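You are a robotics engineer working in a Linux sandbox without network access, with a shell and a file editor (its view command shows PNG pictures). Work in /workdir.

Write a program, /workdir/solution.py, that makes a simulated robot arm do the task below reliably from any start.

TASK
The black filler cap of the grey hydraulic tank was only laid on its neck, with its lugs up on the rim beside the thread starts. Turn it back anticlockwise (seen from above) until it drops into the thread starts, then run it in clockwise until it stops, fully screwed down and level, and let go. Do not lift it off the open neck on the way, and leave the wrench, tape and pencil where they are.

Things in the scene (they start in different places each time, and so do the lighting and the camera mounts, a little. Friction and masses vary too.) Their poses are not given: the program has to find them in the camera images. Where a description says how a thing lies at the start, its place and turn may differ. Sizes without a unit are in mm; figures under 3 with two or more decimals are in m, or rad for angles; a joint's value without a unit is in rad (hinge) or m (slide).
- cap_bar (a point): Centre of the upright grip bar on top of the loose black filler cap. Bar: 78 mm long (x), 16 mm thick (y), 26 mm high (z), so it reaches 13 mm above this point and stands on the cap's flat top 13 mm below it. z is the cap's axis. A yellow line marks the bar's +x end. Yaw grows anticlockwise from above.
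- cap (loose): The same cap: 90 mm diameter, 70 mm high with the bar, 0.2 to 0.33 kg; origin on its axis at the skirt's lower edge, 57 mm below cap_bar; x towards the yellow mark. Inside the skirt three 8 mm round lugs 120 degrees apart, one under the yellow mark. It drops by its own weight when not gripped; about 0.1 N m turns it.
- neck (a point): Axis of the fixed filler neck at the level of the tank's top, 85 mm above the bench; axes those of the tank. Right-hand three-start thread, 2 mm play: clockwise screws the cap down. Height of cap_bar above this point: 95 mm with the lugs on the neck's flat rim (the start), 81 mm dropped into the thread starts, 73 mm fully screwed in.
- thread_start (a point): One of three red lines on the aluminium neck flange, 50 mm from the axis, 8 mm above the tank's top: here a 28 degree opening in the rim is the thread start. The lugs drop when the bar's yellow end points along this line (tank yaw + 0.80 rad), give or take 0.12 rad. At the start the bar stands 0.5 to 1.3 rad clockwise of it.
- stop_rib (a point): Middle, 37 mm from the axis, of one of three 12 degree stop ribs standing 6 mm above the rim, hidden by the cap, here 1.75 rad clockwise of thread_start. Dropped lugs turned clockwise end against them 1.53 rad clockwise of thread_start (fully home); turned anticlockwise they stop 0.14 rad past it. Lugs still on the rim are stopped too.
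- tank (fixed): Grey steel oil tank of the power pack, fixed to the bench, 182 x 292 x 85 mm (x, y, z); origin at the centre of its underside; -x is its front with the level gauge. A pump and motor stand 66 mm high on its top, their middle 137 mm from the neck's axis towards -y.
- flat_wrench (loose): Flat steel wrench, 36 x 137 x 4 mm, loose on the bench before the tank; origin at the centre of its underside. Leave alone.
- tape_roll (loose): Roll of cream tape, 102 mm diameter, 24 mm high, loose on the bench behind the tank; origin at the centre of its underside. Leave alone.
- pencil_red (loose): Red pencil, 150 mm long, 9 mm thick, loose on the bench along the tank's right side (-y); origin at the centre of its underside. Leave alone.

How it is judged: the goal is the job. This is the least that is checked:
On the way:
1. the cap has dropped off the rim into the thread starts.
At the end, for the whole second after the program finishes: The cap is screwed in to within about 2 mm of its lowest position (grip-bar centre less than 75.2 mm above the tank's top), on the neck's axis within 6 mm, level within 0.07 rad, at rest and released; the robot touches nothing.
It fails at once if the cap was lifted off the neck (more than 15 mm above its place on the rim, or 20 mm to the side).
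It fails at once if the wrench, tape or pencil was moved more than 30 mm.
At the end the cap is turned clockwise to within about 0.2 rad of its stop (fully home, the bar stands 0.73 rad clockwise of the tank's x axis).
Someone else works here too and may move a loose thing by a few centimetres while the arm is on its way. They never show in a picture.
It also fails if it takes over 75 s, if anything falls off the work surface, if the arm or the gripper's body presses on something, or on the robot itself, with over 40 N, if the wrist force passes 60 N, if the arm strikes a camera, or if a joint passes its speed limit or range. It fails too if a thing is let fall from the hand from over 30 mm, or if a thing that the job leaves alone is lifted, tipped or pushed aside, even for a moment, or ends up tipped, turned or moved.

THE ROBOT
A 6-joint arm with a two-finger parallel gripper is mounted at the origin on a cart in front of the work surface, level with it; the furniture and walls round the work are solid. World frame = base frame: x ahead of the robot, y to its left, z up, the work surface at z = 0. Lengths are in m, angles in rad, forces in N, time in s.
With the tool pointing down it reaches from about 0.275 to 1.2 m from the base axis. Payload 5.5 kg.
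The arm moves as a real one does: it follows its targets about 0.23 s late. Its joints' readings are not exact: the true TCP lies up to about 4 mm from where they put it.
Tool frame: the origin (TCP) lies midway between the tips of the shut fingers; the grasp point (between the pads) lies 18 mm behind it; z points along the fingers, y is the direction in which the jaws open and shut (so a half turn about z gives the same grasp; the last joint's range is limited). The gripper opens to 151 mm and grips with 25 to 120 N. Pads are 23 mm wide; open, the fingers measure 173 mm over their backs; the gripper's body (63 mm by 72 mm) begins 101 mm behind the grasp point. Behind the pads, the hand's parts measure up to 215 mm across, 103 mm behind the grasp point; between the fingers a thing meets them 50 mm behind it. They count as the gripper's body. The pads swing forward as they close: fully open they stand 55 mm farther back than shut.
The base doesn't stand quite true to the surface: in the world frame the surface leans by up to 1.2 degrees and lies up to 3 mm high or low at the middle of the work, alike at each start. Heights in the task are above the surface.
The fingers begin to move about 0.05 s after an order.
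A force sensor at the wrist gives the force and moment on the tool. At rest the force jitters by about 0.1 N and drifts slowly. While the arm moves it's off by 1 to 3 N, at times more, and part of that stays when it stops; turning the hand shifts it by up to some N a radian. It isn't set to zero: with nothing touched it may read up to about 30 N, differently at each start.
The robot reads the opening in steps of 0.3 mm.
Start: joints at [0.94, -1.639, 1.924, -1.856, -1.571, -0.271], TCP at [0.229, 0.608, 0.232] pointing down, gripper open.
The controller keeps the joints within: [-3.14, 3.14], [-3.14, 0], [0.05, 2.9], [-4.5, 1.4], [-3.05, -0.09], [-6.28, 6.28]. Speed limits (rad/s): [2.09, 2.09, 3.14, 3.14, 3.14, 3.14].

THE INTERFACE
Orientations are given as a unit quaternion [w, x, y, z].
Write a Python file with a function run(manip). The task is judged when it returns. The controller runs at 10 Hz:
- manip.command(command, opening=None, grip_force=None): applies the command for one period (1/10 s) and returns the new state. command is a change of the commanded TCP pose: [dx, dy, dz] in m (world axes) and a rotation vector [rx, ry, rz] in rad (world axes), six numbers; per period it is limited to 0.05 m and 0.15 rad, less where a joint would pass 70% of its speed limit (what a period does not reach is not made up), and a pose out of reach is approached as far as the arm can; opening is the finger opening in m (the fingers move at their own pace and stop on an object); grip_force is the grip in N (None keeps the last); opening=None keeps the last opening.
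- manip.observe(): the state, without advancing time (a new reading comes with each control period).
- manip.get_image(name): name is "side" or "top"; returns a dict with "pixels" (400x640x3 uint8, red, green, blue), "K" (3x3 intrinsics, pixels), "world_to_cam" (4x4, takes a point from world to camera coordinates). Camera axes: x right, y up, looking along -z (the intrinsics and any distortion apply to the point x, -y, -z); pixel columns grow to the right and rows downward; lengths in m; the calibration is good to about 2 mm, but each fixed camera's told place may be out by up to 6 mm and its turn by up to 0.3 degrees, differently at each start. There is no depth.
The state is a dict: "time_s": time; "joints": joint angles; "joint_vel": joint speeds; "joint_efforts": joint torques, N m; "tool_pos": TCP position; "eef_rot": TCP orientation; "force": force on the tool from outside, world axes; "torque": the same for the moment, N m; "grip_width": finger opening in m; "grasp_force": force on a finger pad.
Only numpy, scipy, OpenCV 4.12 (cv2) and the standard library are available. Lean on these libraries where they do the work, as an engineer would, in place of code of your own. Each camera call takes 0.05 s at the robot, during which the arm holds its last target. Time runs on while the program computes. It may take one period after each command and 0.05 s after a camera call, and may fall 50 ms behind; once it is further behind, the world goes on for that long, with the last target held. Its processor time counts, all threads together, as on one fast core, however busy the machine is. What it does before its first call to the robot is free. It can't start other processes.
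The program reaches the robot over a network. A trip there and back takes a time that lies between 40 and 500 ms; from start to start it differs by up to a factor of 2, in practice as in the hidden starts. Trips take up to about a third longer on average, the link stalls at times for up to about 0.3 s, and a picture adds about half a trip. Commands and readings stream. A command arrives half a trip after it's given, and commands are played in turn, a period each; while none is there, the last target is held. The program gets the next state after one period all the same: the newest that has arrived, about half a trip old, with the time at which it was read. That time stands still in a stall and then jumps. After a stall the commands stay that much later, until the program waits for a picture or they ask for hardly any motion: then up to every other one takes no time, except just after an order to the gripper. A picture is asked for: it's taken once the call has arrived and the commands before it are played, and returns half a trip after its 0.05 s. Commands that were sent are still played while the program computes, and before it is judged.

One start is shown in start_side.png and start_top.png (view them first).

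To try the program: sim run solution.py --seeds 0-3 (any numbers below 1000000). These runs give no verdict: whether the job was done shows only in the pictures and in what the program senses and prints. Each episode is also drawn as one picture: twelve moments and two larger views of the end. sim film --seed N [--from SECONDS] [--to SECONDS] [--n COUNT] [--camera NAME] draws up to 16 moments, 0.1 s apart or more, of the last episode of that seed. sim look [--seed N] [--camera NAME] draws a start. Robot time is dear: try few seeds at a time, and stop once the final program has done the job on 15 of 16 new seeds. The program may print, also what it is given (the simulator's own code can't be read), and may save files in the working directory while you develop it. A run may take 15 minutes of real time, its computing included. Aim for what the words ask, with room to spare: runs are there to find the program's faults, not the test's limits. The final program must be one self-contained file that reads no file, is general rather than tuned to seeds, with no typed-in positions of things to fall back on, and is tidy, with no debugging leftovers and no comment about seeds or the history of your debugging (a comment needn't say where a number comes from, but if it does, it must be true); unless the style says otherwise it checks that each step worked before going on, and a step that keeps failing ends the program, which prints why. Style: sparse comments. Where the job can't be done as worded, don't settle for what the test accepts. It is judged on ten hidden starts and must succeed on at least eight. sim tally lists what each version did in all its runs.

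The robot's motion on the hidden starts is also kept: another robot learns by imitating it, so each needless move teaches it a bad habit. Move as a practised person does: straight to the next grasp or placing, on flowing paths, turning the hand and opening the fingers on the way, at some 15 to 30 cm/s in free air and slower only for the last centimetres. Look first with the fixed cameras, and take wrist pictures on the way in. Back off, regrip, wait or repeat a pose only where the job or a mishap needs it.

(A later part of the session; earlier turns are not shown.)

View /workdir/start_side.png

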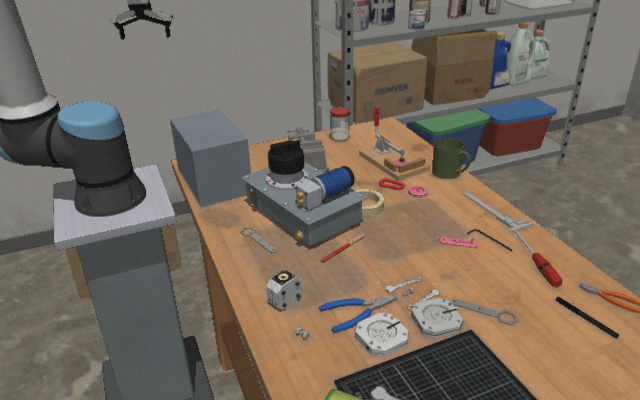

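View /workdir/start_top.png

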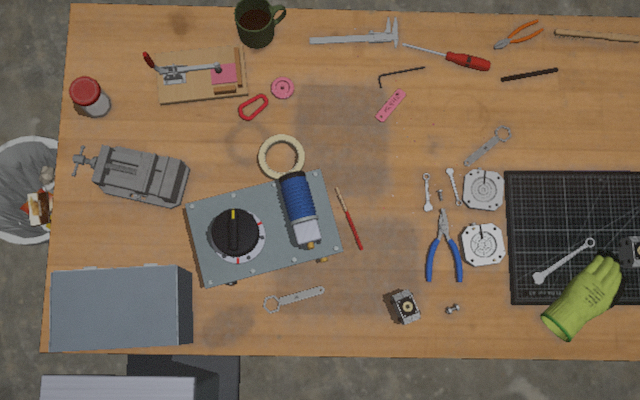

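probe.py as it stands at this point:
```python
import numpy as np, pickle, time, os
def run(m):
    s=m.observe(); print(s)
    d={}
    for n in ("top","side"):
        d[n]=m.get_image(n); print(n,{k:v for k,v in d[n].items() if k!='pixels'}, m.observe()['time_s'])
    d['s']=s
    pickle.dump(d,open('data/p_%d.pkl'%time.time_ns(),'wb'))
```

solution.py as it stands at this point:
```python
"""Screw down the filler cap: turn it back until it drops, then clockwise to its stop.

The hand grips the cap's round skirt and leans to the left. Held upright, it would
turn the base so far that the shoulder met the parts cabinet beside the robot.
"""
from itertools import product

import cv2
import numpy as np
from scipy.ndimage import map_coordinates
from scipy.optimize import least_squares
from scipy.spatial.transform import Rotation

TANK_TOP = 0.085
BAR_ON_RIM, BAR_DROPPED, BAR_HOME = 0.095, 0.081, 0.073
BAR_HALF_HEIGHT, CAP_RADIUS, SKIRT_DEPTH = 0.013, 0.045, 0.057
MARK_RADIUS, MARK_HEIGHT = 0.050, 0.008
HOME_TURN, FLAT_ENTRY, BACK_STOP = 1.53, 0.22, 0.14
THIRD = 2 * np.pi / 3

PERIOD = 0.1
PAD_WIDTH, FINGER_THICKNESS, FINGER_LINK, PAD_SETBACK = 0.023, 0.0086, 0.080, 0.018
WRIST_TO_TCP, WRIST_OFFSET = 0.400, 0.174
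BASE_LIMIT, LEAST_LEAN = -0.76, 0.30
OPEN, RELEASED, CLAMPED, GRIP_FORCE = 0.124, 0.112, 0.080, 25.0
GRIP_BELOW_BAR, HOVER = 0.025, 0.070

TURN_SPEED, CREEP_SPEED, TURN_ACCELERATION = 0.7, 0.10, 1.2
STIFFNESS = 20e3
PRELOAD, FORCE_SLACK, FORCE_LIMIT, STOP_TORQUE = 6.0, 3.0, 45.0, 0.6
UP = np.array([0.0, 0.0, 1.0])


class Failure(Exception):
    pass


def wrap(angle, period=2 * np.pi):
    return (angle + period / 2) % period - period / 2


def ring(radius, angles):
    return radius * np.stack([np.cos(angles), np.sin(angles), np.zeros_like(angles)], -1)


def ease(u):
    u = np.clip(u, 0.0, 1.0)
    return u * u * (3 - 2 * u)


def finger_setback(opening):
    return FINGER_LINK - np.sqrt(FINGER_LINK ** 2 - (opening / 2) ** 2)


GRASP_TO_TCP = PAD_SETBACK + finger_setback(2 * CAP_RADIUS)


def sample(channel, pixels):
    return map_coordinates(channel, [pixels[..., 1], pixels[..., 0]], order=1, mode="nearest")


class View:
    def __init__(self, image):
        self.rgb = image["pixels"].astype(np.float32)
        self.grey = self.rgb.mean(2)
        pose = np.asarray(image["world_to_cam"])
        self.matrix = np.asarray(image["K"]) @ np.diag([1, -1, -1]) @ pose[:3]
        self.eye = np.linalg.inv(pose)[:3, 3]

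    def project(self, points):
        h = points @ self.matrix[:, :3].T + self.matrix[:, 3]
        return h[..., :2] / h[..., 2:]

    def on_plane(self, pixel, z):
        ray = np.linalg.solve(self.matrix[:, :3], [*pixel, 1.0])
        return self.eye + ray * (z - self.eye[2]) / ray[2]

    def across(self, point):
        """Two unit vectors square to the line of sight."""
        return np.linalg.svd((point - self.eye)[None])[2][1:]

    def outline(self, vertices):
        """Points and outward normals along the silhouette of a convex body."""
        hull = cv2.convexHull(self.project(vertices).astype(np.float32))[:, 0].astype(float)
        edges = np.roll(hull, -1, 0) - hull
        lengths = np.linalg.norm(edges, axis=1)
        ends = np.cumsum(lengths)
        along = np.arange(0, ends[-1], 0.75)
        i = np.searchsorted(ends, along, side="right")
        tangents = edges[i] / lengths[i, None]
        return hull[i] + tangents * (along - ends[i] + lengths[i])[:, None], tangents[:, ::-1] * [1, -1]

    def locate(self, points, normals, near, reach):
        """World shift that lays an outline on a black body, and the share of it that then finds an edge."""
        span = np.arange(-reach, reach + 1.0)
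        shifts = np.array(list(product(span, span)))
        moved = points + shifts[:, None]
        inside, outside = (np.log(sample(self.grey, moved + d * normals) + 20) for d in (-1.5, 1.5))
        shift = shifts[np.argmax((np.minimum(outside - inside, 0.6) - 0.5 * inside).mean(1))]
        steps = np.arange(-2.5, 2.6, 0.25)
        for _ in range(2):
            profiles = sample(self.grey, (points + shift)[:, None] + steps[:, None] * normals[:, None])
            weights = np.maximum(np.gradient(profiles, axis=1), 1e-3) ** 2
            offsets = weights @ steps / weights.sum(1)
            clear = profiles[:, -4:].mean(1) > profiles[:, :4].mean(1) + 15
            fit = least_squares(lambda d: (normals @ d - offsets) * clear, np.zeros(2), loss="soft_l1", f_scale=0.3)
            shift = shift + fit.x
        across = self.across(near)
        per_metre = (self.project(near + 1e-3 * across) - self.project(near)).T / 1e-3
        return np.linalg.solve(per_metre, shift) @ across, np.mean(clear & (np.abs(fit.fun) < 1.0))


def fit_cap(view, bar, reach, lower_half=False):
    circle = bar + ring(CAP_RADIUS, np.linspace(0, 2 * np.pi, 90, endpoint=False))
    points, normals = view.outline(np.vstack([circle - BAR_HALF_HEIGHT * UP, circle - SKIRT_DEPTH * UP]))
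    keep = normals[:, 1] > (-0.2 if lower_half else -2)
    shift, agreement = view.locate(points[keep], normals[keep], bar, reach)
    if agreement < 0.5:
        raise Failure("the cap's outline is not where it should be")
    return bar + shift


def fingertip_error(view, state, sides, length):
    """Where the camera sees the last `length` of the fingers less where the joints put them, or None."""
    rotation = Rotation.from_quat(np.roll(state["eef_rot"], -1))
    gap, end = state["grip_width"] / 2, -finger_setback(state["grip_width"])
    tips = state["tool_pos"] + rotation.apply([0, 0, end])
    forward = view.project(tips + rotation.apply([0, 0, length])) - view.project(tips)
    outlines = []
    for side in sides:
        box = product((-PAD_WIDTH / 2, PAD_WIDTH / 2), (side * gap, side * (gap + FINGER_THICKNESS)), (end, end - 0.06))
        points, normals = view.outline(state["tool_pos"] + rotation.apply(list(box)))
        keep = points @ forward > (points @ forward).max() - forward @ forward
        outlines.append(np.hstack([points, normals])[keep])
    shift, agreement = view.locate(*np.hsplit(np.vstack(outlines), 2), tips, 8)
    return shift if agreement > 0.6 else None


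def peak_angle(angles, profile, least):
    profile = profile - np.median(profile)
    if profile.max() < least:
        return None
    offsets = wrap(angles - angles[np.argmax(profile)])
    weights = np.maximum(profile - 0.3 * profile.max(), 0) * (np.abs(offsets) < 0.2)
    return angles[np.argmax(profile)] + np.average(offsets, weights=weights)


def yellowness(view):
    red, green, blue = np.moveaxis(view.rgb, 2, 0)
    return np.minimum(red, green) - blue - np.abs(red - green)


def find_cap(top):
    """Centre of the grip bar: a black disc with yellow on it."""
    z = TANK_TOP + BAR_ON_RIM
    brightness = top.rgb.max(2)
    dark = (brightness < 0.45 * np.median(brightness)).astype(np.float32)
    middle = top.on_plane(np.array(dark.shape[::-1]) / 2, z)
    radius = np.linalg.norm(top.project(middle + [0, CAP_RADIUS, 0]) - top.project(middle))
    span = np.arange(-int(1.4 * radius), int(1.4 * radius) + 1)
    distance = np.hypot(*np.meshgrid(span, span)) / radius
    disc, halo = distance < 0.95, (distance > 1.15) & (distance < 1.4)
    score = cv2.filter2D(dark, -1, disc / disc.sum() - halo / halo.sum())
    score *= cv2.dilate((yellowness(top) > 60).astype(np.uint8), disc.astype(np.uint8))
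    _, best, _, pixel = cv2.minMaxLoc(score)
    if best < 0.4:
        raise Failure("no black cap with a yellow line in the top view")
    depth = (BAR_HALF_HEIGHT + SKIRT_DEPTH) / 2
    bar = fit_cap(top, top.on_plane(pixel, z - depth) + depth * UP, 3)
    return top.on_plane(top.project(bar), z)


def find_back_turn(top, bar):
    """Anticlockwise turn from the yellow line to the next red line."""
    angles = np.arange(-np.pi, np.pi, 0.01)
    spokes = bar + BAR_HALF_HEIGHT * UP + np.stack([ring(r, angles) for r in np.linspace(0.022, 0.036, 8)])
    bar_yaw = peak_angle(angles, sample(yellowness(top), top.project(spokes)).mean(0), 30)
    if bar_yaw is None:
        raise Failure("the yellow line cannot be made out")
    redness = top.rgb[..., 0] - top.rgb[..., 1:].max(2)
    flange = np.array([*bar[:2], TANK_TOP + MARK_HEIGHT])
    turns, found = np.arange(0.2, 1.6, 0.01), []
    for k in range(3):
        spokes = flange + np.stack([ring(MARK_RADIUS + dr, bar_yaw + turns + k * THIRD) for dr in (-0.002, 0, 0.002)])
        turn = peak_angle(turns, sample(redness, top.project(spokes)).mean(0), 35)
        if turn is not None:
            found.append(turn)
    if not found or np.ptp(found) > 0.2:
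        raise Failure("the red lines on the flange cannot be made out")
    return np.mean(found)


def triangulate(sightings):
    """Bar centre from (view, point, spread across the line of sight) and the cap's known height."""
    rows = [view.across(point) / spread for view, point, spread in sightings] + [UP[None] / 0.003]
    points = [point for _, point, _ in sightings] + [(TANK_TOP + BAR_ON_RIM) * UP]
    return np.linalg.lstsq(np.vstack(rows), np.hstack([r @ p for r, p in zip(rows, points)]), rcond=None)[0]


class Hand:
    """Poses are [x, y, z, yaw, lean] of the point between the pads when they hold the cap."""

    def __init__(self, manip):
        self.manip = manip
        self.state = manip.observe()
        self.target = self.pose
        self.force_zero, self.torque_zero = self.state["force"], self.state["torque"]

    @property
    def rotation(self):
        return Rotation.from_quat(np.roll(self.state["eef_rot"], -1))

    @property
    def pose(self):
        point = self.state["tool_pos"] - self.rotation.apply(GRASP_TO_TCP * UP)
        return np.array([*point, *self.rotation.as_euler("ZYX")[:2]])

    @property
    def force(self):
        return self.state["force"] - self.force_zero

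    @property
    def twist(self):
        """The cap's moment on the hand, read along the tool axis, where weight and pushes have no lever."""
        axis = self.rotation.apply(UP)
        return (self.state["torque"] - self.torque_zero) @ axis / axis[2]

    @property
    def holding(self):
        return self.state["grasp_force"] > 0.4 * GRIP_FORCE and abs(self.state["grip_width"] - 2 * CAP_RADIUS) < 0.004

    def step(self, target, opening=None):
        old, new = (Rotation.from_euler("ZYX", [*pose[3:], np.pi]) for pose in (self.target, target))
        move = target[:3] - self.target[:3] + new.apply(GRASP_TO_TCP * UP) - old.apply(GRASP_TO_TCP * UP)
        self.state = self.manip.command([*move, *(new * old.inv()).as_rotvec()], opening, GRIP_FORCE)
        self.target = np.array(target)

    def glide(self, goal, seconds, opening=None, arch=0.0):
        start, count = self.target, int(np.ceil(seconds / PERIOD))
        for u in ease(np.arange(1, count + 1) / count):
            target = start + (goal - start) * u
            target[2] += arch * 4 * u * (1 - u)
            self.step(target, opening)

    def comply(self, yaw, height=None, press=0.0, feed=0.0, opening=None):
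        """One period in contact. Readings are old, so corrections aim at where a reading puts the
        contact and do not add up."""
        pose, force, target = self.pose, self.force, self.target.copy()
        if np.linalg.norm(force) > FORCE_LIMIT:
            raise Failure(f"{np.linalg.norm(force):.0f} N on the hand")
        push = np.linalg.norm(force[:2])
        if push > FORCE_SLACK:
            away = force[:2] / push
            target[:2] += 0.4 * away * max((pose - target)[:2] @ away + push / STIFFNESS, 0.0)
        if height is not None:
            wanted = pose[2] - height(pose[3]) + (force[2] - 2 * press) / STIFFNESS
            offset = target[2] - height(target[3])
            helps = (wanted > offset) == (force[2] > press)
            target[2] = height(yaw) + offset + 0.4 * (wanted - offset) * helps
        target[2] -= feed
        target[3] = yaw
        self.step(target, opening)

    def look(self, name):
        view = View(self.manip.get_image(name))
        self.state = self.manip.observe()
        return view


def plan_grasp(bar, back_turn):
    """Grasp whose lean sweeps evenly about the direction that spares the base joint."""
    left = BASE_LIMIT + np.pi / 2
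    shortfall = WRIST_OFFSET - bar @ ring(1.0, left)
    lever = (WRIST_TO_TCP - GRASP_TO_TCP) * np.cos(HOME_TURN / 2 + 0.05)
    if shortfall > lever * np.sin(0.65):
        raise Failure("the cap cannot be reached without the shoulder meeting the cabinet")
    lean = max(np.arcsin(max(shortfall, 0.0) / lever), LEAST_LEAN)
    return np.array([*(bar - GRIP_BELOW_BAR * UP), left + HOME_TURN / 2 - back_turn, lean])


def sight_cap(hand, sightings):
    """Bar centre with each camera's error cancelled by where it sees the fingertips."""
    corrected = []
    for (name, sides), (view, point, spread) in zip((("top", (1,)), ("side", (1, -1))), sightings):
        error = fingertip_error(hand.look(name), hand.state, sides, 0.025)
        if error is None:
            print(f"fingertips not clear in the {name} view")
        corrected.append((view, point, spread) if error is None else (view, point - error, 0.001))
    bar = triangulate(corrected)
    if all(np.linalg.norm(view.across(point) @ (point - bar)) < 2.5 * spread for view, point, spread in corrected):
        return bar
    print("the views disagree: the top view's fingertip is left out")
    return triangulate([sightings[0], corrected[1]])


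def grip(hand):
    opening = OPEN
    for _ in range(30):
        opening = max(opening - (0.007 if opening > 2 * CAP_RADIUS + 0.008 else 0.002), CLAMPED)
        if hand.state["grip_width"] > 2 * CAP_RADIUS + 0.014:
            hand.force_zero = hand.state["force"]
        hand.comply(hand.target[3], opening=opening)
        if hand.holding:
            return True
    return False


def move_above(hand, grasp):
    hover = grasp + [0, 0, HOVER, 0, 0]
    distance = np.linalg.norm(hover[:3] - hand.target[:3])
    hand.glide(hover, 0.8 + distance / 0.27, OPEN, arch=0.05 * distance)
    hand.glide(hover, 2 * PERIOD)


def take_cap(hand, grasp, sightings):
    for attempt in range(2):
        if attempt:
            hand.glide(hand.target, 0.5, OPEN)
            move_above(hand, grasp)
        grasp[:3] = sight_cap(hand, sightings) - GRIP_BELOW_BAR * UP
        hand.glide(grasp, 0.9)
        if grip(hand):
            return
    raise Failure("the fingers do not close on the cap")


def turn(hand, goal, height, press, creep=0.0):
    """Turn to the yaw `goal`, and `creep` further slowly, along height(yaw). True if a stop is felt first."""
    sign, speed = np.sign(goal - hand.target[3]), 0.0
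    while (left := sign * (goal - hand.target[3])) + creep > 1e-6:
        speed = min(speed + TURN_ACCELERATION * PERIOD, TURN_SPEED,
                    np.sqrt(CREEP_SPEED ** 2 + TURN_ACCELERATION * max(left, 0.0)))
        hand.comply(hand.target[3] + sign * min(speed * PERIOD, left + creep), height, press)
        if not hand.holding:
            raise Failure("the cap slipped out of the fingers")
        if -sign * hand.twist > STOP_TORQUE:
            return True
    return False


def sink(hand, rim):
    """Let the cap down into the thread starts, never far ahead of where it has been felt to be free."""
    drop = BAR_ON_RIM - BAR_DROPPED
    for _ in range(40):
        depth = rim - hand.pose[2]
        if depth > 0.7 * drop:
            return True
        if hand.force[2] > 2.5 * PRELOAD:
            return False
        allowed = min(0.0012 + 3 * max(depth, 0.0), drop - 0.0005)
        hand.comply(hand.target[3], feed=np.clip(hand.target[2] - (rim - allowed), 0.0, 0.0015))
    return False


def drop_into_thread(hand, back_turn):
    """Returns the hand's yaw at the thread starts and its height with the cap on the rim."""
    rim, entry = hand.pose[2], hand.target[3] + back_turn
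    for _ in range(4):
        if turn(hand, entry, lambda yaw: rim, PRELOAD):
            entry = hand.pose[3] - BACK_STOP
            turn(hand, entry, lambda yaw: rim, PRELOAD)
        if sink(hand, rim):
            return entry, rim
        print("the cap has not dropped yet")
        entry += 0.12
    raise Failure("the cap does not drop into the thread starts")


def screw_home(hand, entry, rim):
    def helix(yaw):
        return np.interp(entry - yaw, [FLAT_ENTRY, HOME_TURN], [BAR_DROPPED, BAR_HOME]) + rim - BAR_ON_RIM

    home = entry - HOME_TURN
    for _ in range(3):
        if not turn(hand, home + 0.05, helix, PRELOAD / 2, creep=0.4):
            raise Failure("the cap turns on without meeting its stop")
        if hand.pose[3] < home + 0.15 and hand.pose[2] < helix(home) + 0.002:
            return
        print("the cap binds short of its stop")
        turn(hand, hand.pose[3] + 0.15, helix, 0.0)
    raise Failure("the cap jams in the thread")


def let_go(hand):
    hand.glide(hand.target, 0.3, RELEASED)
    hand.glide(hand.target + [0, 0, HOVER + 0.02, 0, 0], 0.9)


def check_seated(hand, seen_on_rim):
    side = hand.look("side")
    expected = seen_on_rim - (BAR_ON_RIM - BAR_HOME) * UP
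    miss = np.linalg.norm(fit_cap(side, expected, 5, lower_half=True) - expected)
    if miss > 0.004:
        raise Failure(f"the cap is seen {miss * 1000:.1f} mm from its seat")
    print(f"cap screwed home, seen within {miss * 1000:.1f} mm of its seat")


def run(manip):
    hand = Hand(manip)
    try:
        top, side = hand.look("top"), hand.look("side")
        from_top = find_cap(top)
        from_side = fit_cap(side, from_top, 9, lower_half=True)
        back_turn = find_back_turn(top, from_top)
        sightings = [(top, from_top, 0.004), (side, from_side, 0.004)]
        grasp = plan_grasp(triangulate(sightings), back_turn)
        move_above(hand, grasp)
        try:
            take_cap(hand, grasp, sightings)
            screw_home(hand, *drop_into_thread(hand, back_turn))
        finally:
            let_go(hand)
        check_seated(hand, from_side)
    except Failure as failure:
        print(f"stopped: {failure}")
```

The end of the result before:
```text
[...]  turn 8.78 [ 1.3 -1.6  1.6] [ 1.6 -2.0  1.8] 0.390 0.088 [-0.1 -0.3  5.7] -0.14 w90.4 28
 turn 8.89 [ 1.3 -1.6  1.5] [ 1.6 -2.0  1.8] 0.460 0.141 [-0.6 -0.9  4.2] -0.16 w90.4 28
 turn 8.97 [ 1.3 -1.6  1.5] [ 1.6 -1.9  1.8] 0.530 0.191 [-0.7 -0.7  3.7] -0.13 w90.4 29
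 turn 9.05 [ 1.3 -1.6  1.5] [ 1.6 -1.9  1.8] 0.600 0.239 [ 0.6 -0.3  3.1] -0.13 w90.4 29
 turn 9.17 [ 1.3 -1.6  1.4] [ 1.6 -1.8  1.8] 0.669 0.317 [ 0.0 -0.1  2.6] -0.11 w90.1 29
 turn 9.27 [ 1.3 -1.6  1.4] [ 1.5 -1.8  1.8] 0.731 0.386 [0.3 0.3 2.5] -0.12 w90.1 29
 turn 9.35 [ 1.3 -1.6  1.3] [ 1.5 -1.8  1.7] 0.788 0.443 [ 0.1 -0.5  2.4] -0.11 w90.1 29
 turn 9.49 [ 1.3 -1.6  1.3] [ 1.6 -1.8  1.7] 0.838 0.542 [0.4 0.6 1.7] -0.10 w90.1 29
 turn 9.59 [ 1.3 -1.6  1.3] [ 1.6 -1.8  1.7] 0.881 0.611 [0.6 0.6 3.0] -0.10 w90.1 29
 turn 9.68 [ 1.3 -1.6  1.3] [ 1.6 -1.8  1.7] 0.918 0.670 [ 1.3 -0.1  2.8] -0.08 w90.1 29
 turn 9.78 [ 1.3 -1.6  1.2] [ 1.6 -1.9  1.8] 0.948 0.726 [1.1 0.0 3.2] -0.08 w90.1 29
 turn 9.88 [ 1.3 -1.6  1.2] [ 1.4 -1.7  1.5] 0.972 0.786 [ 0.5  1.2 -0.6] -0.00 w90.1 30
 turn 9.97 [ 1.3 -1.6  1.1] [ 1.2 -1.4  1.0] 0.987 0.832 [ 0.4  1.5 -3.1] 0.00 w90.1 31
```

```bash
cd /workdir; python3 - <<'E'
s=open('solution.py').read()
def rep(a,b):
    global s
    assert s.count(a)==1,a
    s=s.replace(a,b)
rep('''def wrap(angle, period=2 * np.pi):
    return (angle + period / 2) % period - period / 2
''','''def wrap(angle):
    return (angle + np.pi) % (2 * np.pi) - np.pi
''')
rep("    u = np.clip(u, 0.0, 1.0)\n","")
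rep("TANK_TOP = 0.085\n","# Cap and neck\nTANK_TOP = 0.085\n")
rep("PERIOD = 0.1\n","# Robot and grasp\nPERIOD = 0.1\n")
rep("BASE_LIMIT, LEAST_LEAN = -0.76, 0.30\n","BASE_LIMIT = -0.76  # keeps the shoulder off the cabinet\nLEAST_LEAN = 0.30  # shows a fingertip to the top camera\n")
rep("TURN_SPEED, CREEP_SPEED, TURN_A","# Contact\nTURN_SPEED, CREEP_SPEED, TURN_A")
rep("UP = np.array([0.0, 0.0, 1.0])\n","\nUP = np.array([0.0, 0.0, 1.0])\n")
rep("def fingertip_error(view, state, sides, length):","def fingertip_error(view, state, sides, length=0.025):")
rep("hand.state, sides, 0.025)","hand.state, sides)")
rep("(-0.2 if lower_half else -2)","(-0.2 if lower_half else -np.inf)")
rep('''helix(home) + 0.002:
''','''helix(home) + 0.002:
            print(f"stop felt {entry - hand.pose[3]:.2f} rad past the thread starts, "
                  f"{(rim - hand.pose[2]) * 1000:.1f} mm down from the rim")
''')
rep('''        """One period in contact. Readings are old, so corrections aim at where a reading puts the
        contact and do not add up."""''','''        """One period in contact. Readings are old, so it steers to where they put the contact."""''')
rep('''        hand.comply(hand.target[3], opening=opening)''','''        hand.comply(hand.target[3], opening=opening)''')
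open('solution.py','w').write(s)
E
sed -n 1,50p solution.py; sed -n '/^class Hand/,$p' solution.py; sim run solution.py --seeds 100-105
```

```text
"""Screw down the filler cap: turn it back until it drops, then clockwise to its stop.

The hand grips the cap's round skirt and leans to the left. Held upright, it would
turn the base so far that the shoulder met the parts cabinet beside the robot.
"""
from itertools import product

import cv2
import numpy as np
from scipy.ndimage import map_coordinates
from scipy.optimize import least_squares
from scipy.spatial.transform import Rotation

# Cap and neck
TANK_TOP = 0.085
BAR_ON_RIM, BAR_DROPPED, BAR_HOME = 0.095, 0.081, 0.073
BAR_HALF_HEIGHT, CAP_RADIUS, SKIRT_DEPTH = 0.013, 0.045, 0.057
MARK_RADIUS, MARK_HEIGHT = 0.050, 0.008
HOME_TURN, FLAT_ENTRY, BACK_STOP = 1.53, 0.22, 0.14
THIRD = 2 * np.pi / 3

# Robot and grasp
PERIOD = 0.1
PAD_WIDTH, FINGER_THICKNESS, FINGER_LINK, PAD_SETBACK = 0.023, 0.0086, 0.080, 0.018
WRIST_TO_TCP, WRIST_OFFSET = 0.400, 0.174
BASE_LIMIT = -0.76  # keeps the shoulder off the cabinet
LEAST_LEAN = 0.30  # shows a fingertip to the top camera
OPEN, RELEASED, CLAMPED, GRIP_FORCE = 0.124, 0.112, 0.080, 25.0
GRIP_BELOW_BAR, HOVER = 0.025, 0.070

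# Contact
TURN_SPEED, CREEP_SPEED, TURN_ACCELERATION = 0.7, 0.10, 1.2
STIFFNESS = 20e3
PRELOAD, FORCE_SLACK, FORCE_LIMIT, STOP_TORQUE = 6.0, 3.0, 45.0, 0.6

UP = np.array([0.0, 0.0, 1.0])


class Failure(Exception):
    pass


def wrap(angle):
    return (angle + np.pi) % (2 * np.pi) - np.pi


def ring(radius, angles):
    return radius * np.stack([np.cos(angles), np.sin(angles), np.zeros_like(angles)], -1)


class Hand:
    """Poses are [x, y, z, yaw, lean] of the point between the pads when they hold the cap."""

    def __init__(self, manip):
        self.manip = manip
        self.state = manip.observe()
        self.target = self.pose
        self.force_zero, self.torque_zero = self.state["force"], self.state["torque"]

    @property
    def rotation(self):
        return Rotation.from_quat(np.roll(self.state["eef_rot"], -1))

    @property
    def pose(self):
        point = self.state["tool_pos"] - self.rotation.apply(GRASP_TO_TCP * UP)
        return np.array([*point, *self.rotation.as_euler("ZYX")[:2]])

    @property
    def force(self):
        return self.state["force"] - self.force_zero

    @property
    def twist(self):
        """The cap's moment on the hand, read along the tool axis, where weight and pushes have no lever."""
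        axis = self.rotation.apply(UP)
        return (self.state["torque"] - self.torque_zero) @ axis / axis[2]

    @property
    def holding(self):
        return self.state["grasp_force"] > 0.4 * GRIP_FORCE and abs(self.state["grip_width"] - 2 * CAP_RADIUS) < 0.004

    def step(self, target, opening=None):
        old, new = (Rotation.from_euler("ZYX", [*pose[3:], np.pi]) for pose in (self.target, target))
        move = target[:3] - self.target[:3] + new.apply(GRASP_TO_TCP * UP) - old.apply(GRASP_TO_TCP * UP)
        self.state = self.manip.command([*move, *(new * old.inv()).as_rotvec()], opening, GRIP_FORCE)
        self.target = np.array(target)

    def glide(self, goal, seconds, opening=None, arch=0.0):
        start, count = self.target, int(np.ceil(seconds / PERIOD))
        for u in ease(np.arange(1, count + 1) / count):
            target = start + (goal - start) * u
            target[2] += arch * 4 * u * (1 - u)
            self.step(target, opening)

    def comply(self, yaw, height=None, press=0.0, feed=0.0, opening=None):
        """One period in contact. Readings are old, so it steers to where they put the contact."""
        pose, force, target = self.pose, self.force, self.target.copy()
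        if np.linalg.norm(force) > FORCE_LIMIT:
            raise Failure(f"{np.linalg.norm(force):.0f} N on the hand")
        push = np.linalg.norm(force[:2])
        if push > FORCE_SLACK:
            away = force[:2] / push
            target[:2] += 0.4 * away * max((pose - target)[:2] @ away + push / STIFFNESS, 0.0)
        if height is not None:
            wanted = pose[2] - height(pose[3]) + (force[2] - 2 * press) / STIFFNESS
            offset = target[2] - height(target[3])
            helps = (wanted > offset) == (force[2] > press)
            target[2] = height(yaw) + offset + 0.4 * (wanted - offset) * helps
        target[2] -= feed
        target[3] = yaw
        self.step(target, opening)

    def look(self, name):
        view = View(self.manip.get_image(name))
        self.state = self.manip.observe()
        return view


def plan_grasp(bar, back_turn):
    """Grasp whose lean sweeps evenly about the direction that spares the base joint."""
    left = BASE_LIMIT + np.pi / 2
    shortfall = WRIST_OFFSET - bar @ ring(1.0, left)
    lever = (WRIST_TO_TCP - GRASP_TO_TCP) * np.cos(HOME_TURN / 2 + 0.05)
    if shortfall > lever * np.sin(0.65):
        raise Failure("the cap cannot be reached without the shoulder meeting the cabinet")
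    lean = max(np.arcsin(max(shortfall, 0.0) / lever), LEAST_LEAN)
    return np.array([*(bar - GRIP_BELOW_BAR * UP), left + HOME_TURN / 2 - back_turn, lean])


def sight_cap(hand, sightings):
    """Bar centre with each camera's error cancelled by where it sees the fingertips."""
    corrected = []
    for (name, sides), (view, point, spread) in zip((("top", (1,)), ("side", (1, -1))), sightings):
        error = fingertip_error(hand.look(name), hand.state, sides)
        if error is None:
            print(f"fingertips not clear in the {name} view")
        corrected.append((view, point, spread) if error is None else (view, point - error, 0.001))
    bar = triangulate(corrected)
    if all(np.linalg.norm(view.across(point) @ (point - bar)) < 2.5 * spread for view, point, spread in corrected):
        return bar
    print("the views disagree: the top view's fingertip is left out")
    return triangulate([sightings[0], corrected[1]])


def grip(hand):
    opening = OPEN
    for _ in range(30):
        opening = max(opening - (0.007 if opening > 2 * CAP_RADIUS + 0.008 else 0.002), CLAMPED)
        if hand.state["grip_width"] > 2 * CAP_RADIUS + 0.014:
            hand.force_zero = hand.state["force"]
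        hand.comply(hand.target[3], opening=opening)
        if hand.holding:
            return True
    return False


def move_above(hand, grasp):
    hover = grasp + [0, 0, HOVER, 0, 0]
    distance = np.linalg.norm(hover[:3] - hand.target[:3])
    hand.glide(hover, 0.8 + distance / 0.27, OPEN, arch=0.05 * distance)
    hand.glide(hover, 2 * PERIOD)


def take_cap(hand, grasp, sightings):
    for attempt in range(2):
        if attempt:
            hand.glide(hand.target, 0.5, OPEN)
            move_above(hand, grasp)
        grasp[:3] = sight_cap(hand, sightings) - GRIP_BELOW_BAR * UP
        hand.glide(grasp, 0.9)
        if grip(hand):
            return
    raise Failure("the fingers do not close on the cap")


def turn(hand, goal, height, press, creep=0.0):
    """Turn to the yaw `goal`, and `creep` further slowly, along height(yaw). True if a stop is felt first."""
    sign, speed = np.sign(goal - hand.target[3]), 0.0
    while (left := sign * (goal - hand.target[3])) + creep > 1e-6:
        speed = min(speed + TURN_ACCELERATION * PERIOD, TURN_SPEED,
                    np.sqrt(CREEP_SPEED ** 2 + TURN_ACCELERATION * max(left, 0.0)))
        hand.comply(hand.target[3] + sign * min(speed * PERIOD, left + creep), height, press)
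        if not hand.holding:
            raise Failure("the cap slipped out of the fingers")
        if -sign * hand.twist > STOP_TORQUE:
            return True
    return False


def sink(hand, rim):
    """Let the cap down into the thread starts, never far ahead of where it has been felt to be free."""
    drop = BAR_ON_RIM - BAR_DROPPED
    for _ in range(40):
        depth = rim - hand.pose[2]
        if depth > 0.7 * drop:
            return True
        if hand.force[2] > 2.5 * PRELOAD:
            return False
        allowed = min(0.0012 + 3 * max(depth, 0.0), drop - 0.0005)
        hand.comply(hand.target[3], feed=np.clip(hand.target[2] - (rim - allowed), 0.0, 0.0015))
    return False


def drop_into_thread(hand, back_turn):
    """Returns the hand's yaw at the thread starts and its height with the cap on the rim."""
    rim, entry = hand.pose[2], hand.target[3] + back_turn
    for _ in range(4):
        if turn(hand, entry, lambda yaw: rim, PRELOAD):
            entry = hand.pose[3] - BACK_STOP
            turn(hand, entry, lambda yaw: rim, PRELOAD)
        if sink(hand, rim):
            return entry, rim
        print("the cap has not dropped yet")
        entry += 0.12
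    raise Failure("the cap does not drop into the thread starts")


def screw_home(hand, entry, rim):
    def helix(yaw):
        return np.interp(entry - yaw, [FLAT_ENTRY, HOME_TURN], [BAR_DROPPED, BAR_HOME]) + rim - BAR_ON_RIM

    home = entry - HOME_TURN
    for _ in range(3):
        if not turn(hand, home + 0.05, helix, PRELOAD / 2, creep=0.4):
            raise Failure("the cap turns on without meeting its stop")
        if hand.pose[3] < home + 0.15 and hand.pose[2] < helix(home) + 0.002:
            print(f"stop felt {entry - hand.pose[3]:.2f} rad past the thread starts, "
                  f"{(rim - hand.pose[2]) * 1000:.1f} mm down from the rim")
            return
        print("the cap binds short of its stop")
        turn(hand, hand.pose[3] + 0.15, helix, 0.0)
    raise Failure("the cap jams in the thread")


def let_go(hand):
    hand.glide(hand.target, 0.3, RELEASED)
    hand.glide(hand.target + [0, 0, HOVER + 0.02, 0, 0], 0.9)


def check_seated(hand, seen_on_rim):
    side = hand.look("side")
    expected = seen_on_rim - (BAR_ON_RIM - BAR_HOME) * UP
    miss = np.linalg.norm(fit_cap(side, expected, 5, lower_half=True) - expected)
    if miss > 0.004:
        raise Failure(f"the cap is seen {miss * 1000:.1f} mm from its seat")
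    print(f"cap screwed home, seen within {miss * 1000:.1f} mm of its seat")


def run(manip):
    hand = Hand(manip)
    try:
        top, side = hand.look("top"), hand.look("side")
        from_top = find_cap(top)
        from_side = fit_cap(side, from_top, 9, lower_half=True)
        back_turn = find_back_turn(top, from_top)
        sightings = [(top, from_top, 0.004), (side, from_side, 0.004)]
        grasp = plan_grasp(triangulate(sightings), back_turn)
        move_above(hand, grasp)
        try:
            take_cap(hand, grasp, sightings)
            screw_home(hand, *drop_into_thread(hand, back_turn))
        finally:
            let_go(hand)
        check_seated(hand, from_side)
    except Failure as failure:
        print(f"stopped: {failure}")
seed 100: ran (2.01 s)
  peaks (forces smoothed over 0.04 s; joint_speed as a share of its limit): {'wrist_N': 0.04, 'joint_speed': 0.0}
  printed:
    stopped: the cap's outline is not where it should be
seed 101: ran (18.14 s, 0.06 s of it while the program computed)
  peaks (forces smoothed over 0.04 s; joint_speed as a share of its limit): {'wrist_N': 15.45, 'joint_speed': 0.35}
  printed:
    stop felt 1.54 rad past the thread starts, 21.5 mm down from the rim
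    cap screwed home, seen within 3.2 mm of its seat
seed 102: ran (17.94 s, 0.06 s of it while the program computed)
  peaks (forces smoothed over 0.04 s; joint_speed as a share of its limit): {'wrist_N': 16.76, 'joint_speed': 0.34}
  printed:
    stop felt 1.52 rad past the thread starts, 22.0 mm down from the rim
    cap screwed home, seen within 0.5 mm of its seat
seed 103: ran (17.75 s, 0.06 s of it while the program computed)
  peaks (forces smoothed over 0.04 s; joint_speed as a share of its limit): {'wrist_N': 20.18, 'joint_speed': 0.34}
  printed:
    stop felt 1.54 rad past the thread starts, 21.6 mm down from the rim
    cap screwed home, seen within 0.9 mm of its seat
seed 104: ran (17.13 s, 0.06 s of it while the program computed)
  peaks (forces smoothed over 0.04 s; joint_speed as a share of its limit): {'wrist_N': 15.49, 'joint_speed': 0.32}
  printed:
    stop felt 1.51 rad past the thread starts, 21.9 mm down from the rim
    cap screwed home, seen within 1.3 mm of its seat
seed 105: ran (17.82 s, 0.05 s of it while the program computed)
  peaks (forces smoothed over 0.04 s; joint_speed as a share of its limit): {'wrist_N': 14.87, 'joint_speed': 0.32}
  printed:
    stop felt 1.53 rad past the thread starts, 21.7 mm down from the rim
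    cap screwed home, seen within 0.7 mm of its seat
seed 101 drawn, picture: /workdir/pics/film_23_101.png
seed 102 drawn, picture: /workdir/pics/film_23_102.png
seed 103 drawn, picture: /workdir/pics/film_23_103.png
seed 104 drawn, picture: /workdir/pics/film_23_104.png
seed 105 drawn, picture: /workdir/pics/film_23_105.png
6 run
```

```bash
cd /workdir; sed -i "s/; print(s)//; s/; print(n,.*//" probe.py; sim run probe.py --seeds 100 >/dev/null; cp $(ls data/p_* | tail -1) s100.pkl; sim run probe.py --seeds 200-219 | tail -1; cat solution.py tail.py > dbg.py; sim run dbg.py --seeds 101
cat > v11.py <<'E'
import pickle,glob,sys
from solution import *
rec=[]
ol=View.locate
def loc(self,p,n,near,reach):
    r=ol(self,p,n,near,reach); rec.append((self,p+self.project(near+r[0])-self.project(near),r[1])); return r
View.locate=loc
R=[]
np.set_printoptions(precision=1,suppress=True)
for f in sorted(glob.glob('data/p_*'))[6:]:
    d=pickle.load(open(f,'rb')); t,s=View(d['top']),View(d['side']); rec.clear()
    try:
        bt=find_cap(t); bs=fit_cap(s,bt,9,True); bk=find_back_turn(t,bt); g=plan_grasp(bt,bk)
        print(bt*1e3,(bs-bt)*1e3,'%.2f lean %.2f'%(bk,g[4]),np.round([r[2] for r in rec],2).tolist())
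    except Failure as e: print(e,[r[2] for r in rec])
    col=[]
    for w,p,_ in (rec*2)[:2]:
        u=p.mean(0).astype(int)-[32,36]; im=cv2.resize(w.rgb[u[1]:u[1]+68,u[0]:u[0]+68,::-1],None,fx=4,fy=4,interpolation=cv2.INTER_CUBIC).clip(0,255); im=(255*(im/255)**.7).astype(np.uint8)
        for q in p[::3]: cv2.circle(im,tuple(((q-u+.5)*4).astype(int).tolist()),1,(0,255,0),-1)
        col.append(im)
    R.append(np.vstack(col))
cv2.imwrite('s.png',np.vstack([np.hstack(R[i:i+7]) for i in (0,7,14)]))
E
python3 v11.py; python3 v9.py 2
```

View /workdir/s.png

View /workdir/t.png

```text
20 run
seed 101: ran (18.14 s, 0.06 s of it while the program computed)
  peaks (forces smoothed over 0.04 s; joint_speed as a share of its limit): {'wrist_N': 15.45, 'joint_speed': 0.35}
  printed:
    bar [ 502.3 -316.3  179.3] [array([0.5, 0.8]), array([-0.1, -1.7])]
    tip err [1.3 2.6 0.4]
    tip err [-0.8 -1.2 -2.9]
    bar [ 501.3 -318.5  182.0] [array([-0.1, -0.1]), array([0.0, 0.3])]
    stop felt 1.54 rad past the thread starts, 21.5 mm down from the rim
    cap screwed home, seen within 3.2 mm of its seat
    data/r_1799223426369714398.pkl lean 0.30 q1min -0.737 back 1.018 home 1.535 dz 21.8 Fxy 7.2 Fz -2.4..9.0 twist_end 0.85 shift [-0.8  1.3]
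seed 101 drawn, picture: /workdir/pics/film_45_101.png
1 run
the cap's outline is not where it should be [np.float64(0.26785714285714285)]
[ 469.9 -232.   180. ] [1.1 3.2 7.1] 0.97 lean 0.30 [1.0, 1.0]
[ 540.2 -305.1  180. ] [-2.1  4.7  7.1] 0.65 lean 0.30 [0.99, 1.0]
[ 462.6 -290.1  180. ] [5.5 0.8 4.9] 0.87 lean 0.30 [1.0, 0.99]
[ 579.5 -326.8  180. ] [ 7.4 -4.6 -2.3] 0.94 lean 0.30 [0.94, 1.0]
[ 506.4 -306.1  180. ] [-2.4  1.6  1.2] 1.20 lean 0.30 [0.98, 1.0]
[ 479.2 -360.2  180. ] [ 4.3 -0.4  2.1] 0.62 lean 0.43 [0.99, 0.95]
[ 543.4 -251.1  180. ] [-5.4  2.9  1.4] 1.07 lean 0.30 [0.97, 1.0]
[ 472.6 -303.2  180. ] [-1.5  0.3 -0.5] 1.06 lean 0.30 [0.98, 0.95]
[ 492.6 -314.8  180. ] [ 7.5 -0.2  4.9] 0.55 lean 0.30 [0.96, 0.88]
[ 561.9 -307.3  180. ] [5.4 1.8 7.9] 0.72 lean 0.30 [0.93, 0.99]
[ 496.  -365.5  180. ] [1.3 0.8 2.3] 0.87 lean 0.40 [0.99, 1.0]
[ 472.4 -358.4  180. ] [-2.6  7.2 11.1] 0.93 lean 0.44 [1.0, 0.94]
[ 421.7 -262.1  180. ] [-0.9 -1.7 -3.8] 0.81 lean 0.30 [0.86, 0.98]
[ 427.3 -327.3  180. ] [1.8 3.8 7.8] 0.84 lean 0.48 [0.99, 0.96]
[ 495.1 -340.1  180. ] [-1.3 -2.5 -5. ] 1.22 lean 0.32 [0.99, 0.93]
[ 443.7 -334.5  180. ] [0.4 5.  8.8] 1.29 lean 0.45 [1.0, 1.0]
[ 446.3 -350.7  180. ] [ 0.7 -5.1 -8.8] 0.93 lean 0.50 [0.99, 0.96]
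[ 528.2 -273.   180. ] [-5.5 -1.1 -6. ] 0.71 lean 0.30 [0.97, 1.0]
[ 443.7 -337.3  180. ] [0.6 2.6 5. ] 1.19 lean 0.46 [1.0, 1.0]
[ 448.1 -355.9  180. ] [ 5.  -4.6 -4.7] 1.17 lean 0.51 [0.97, 0.94]
data/r_1799223265402380695.pkl [0.99 0.99 1.   1.   0.97] [ 0.2 -0.3 -0.3]
data/r_1799223426369714398.pkl [0.99 1.   1.   1.   0.9 ] [-0.9 -1.2 -2.8]
Traceback (most recent call last):
  File "/workdir/v11.py", line 22, in <module>
    cv2.imwrite('s.png',np.vstack([np.hstack(R[i:i+7]) for i in (0,7,14)]))
                        ~~~~~~~~~^^^^^^^^^^^^^^^^^^^^^^^^^^^^^^^^^^^^^^^^^
ValueError: all the input array dimensions except for the concatenation axis must match exactly, but along dimension 1, the array at index 0 has size 1740 and the array at index 1 has size 1904
```

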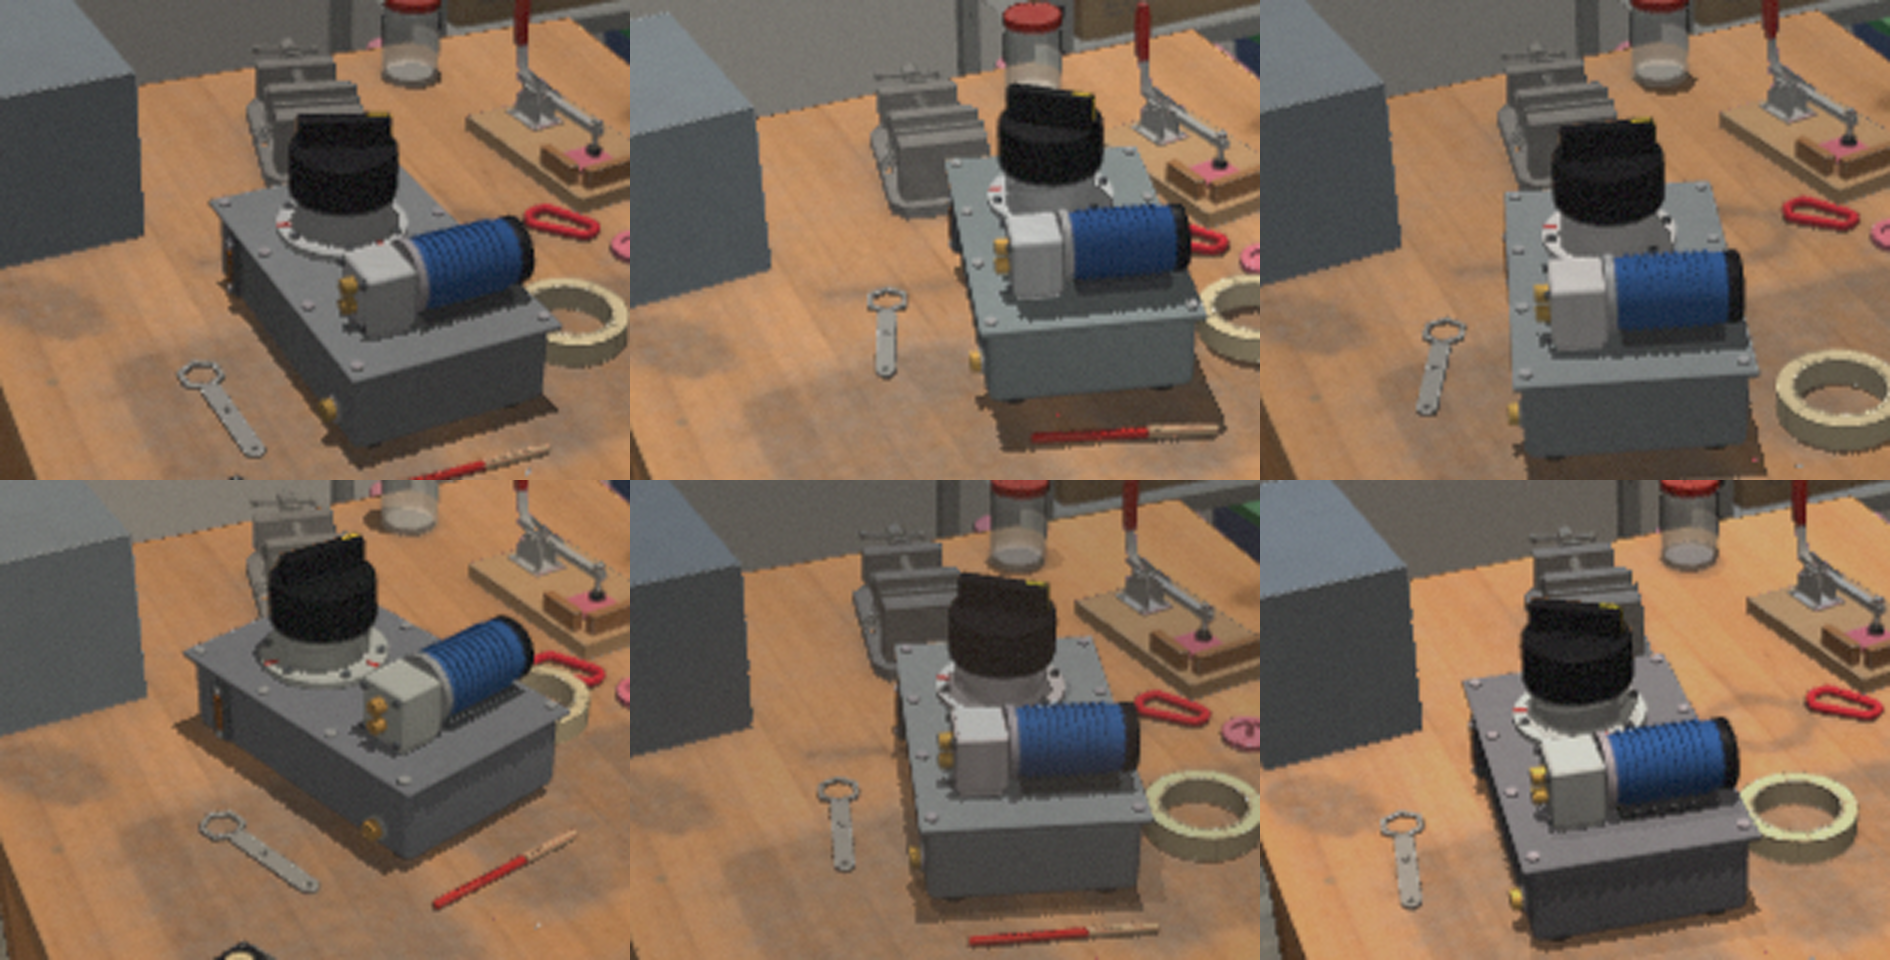

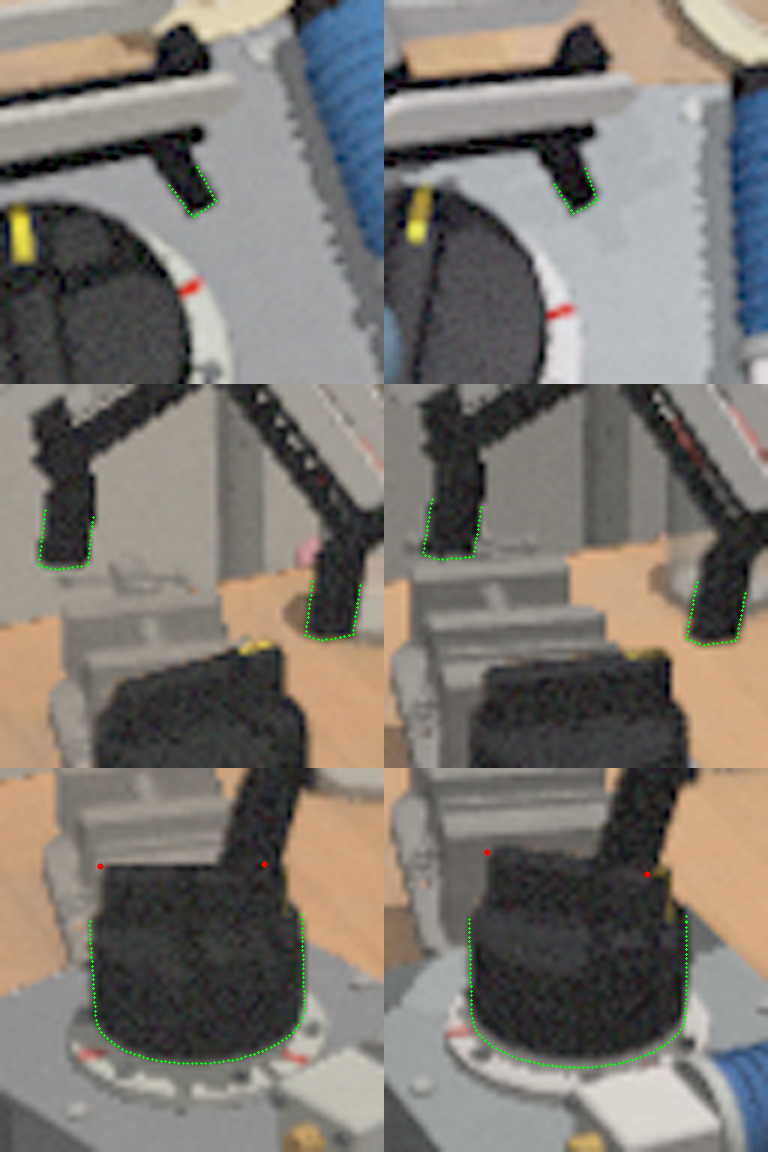

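```bash
cd /workdir; cat > v12.py <<'E'
import pickle
from solution import *
d=pickle.load(open('s100.pkl','rb')); t=View(d['top'])
b=t.rgb.max(2); dark=b<0.45*np.median(b); print(np.median(b))
im=d['top']['pixels'][...,::-1].copy(); m=im.copy(); m[dark]=(255,0,0); m[yellowness(t)>60]=(0,0,255)
cv2.imwrite('t.png',cv2.resize(np.hstack([im,m]),None,fx=1.5,fy=1.5))
E
python3 v12.py
```

View /workdir/t.png

```text
163.0
```

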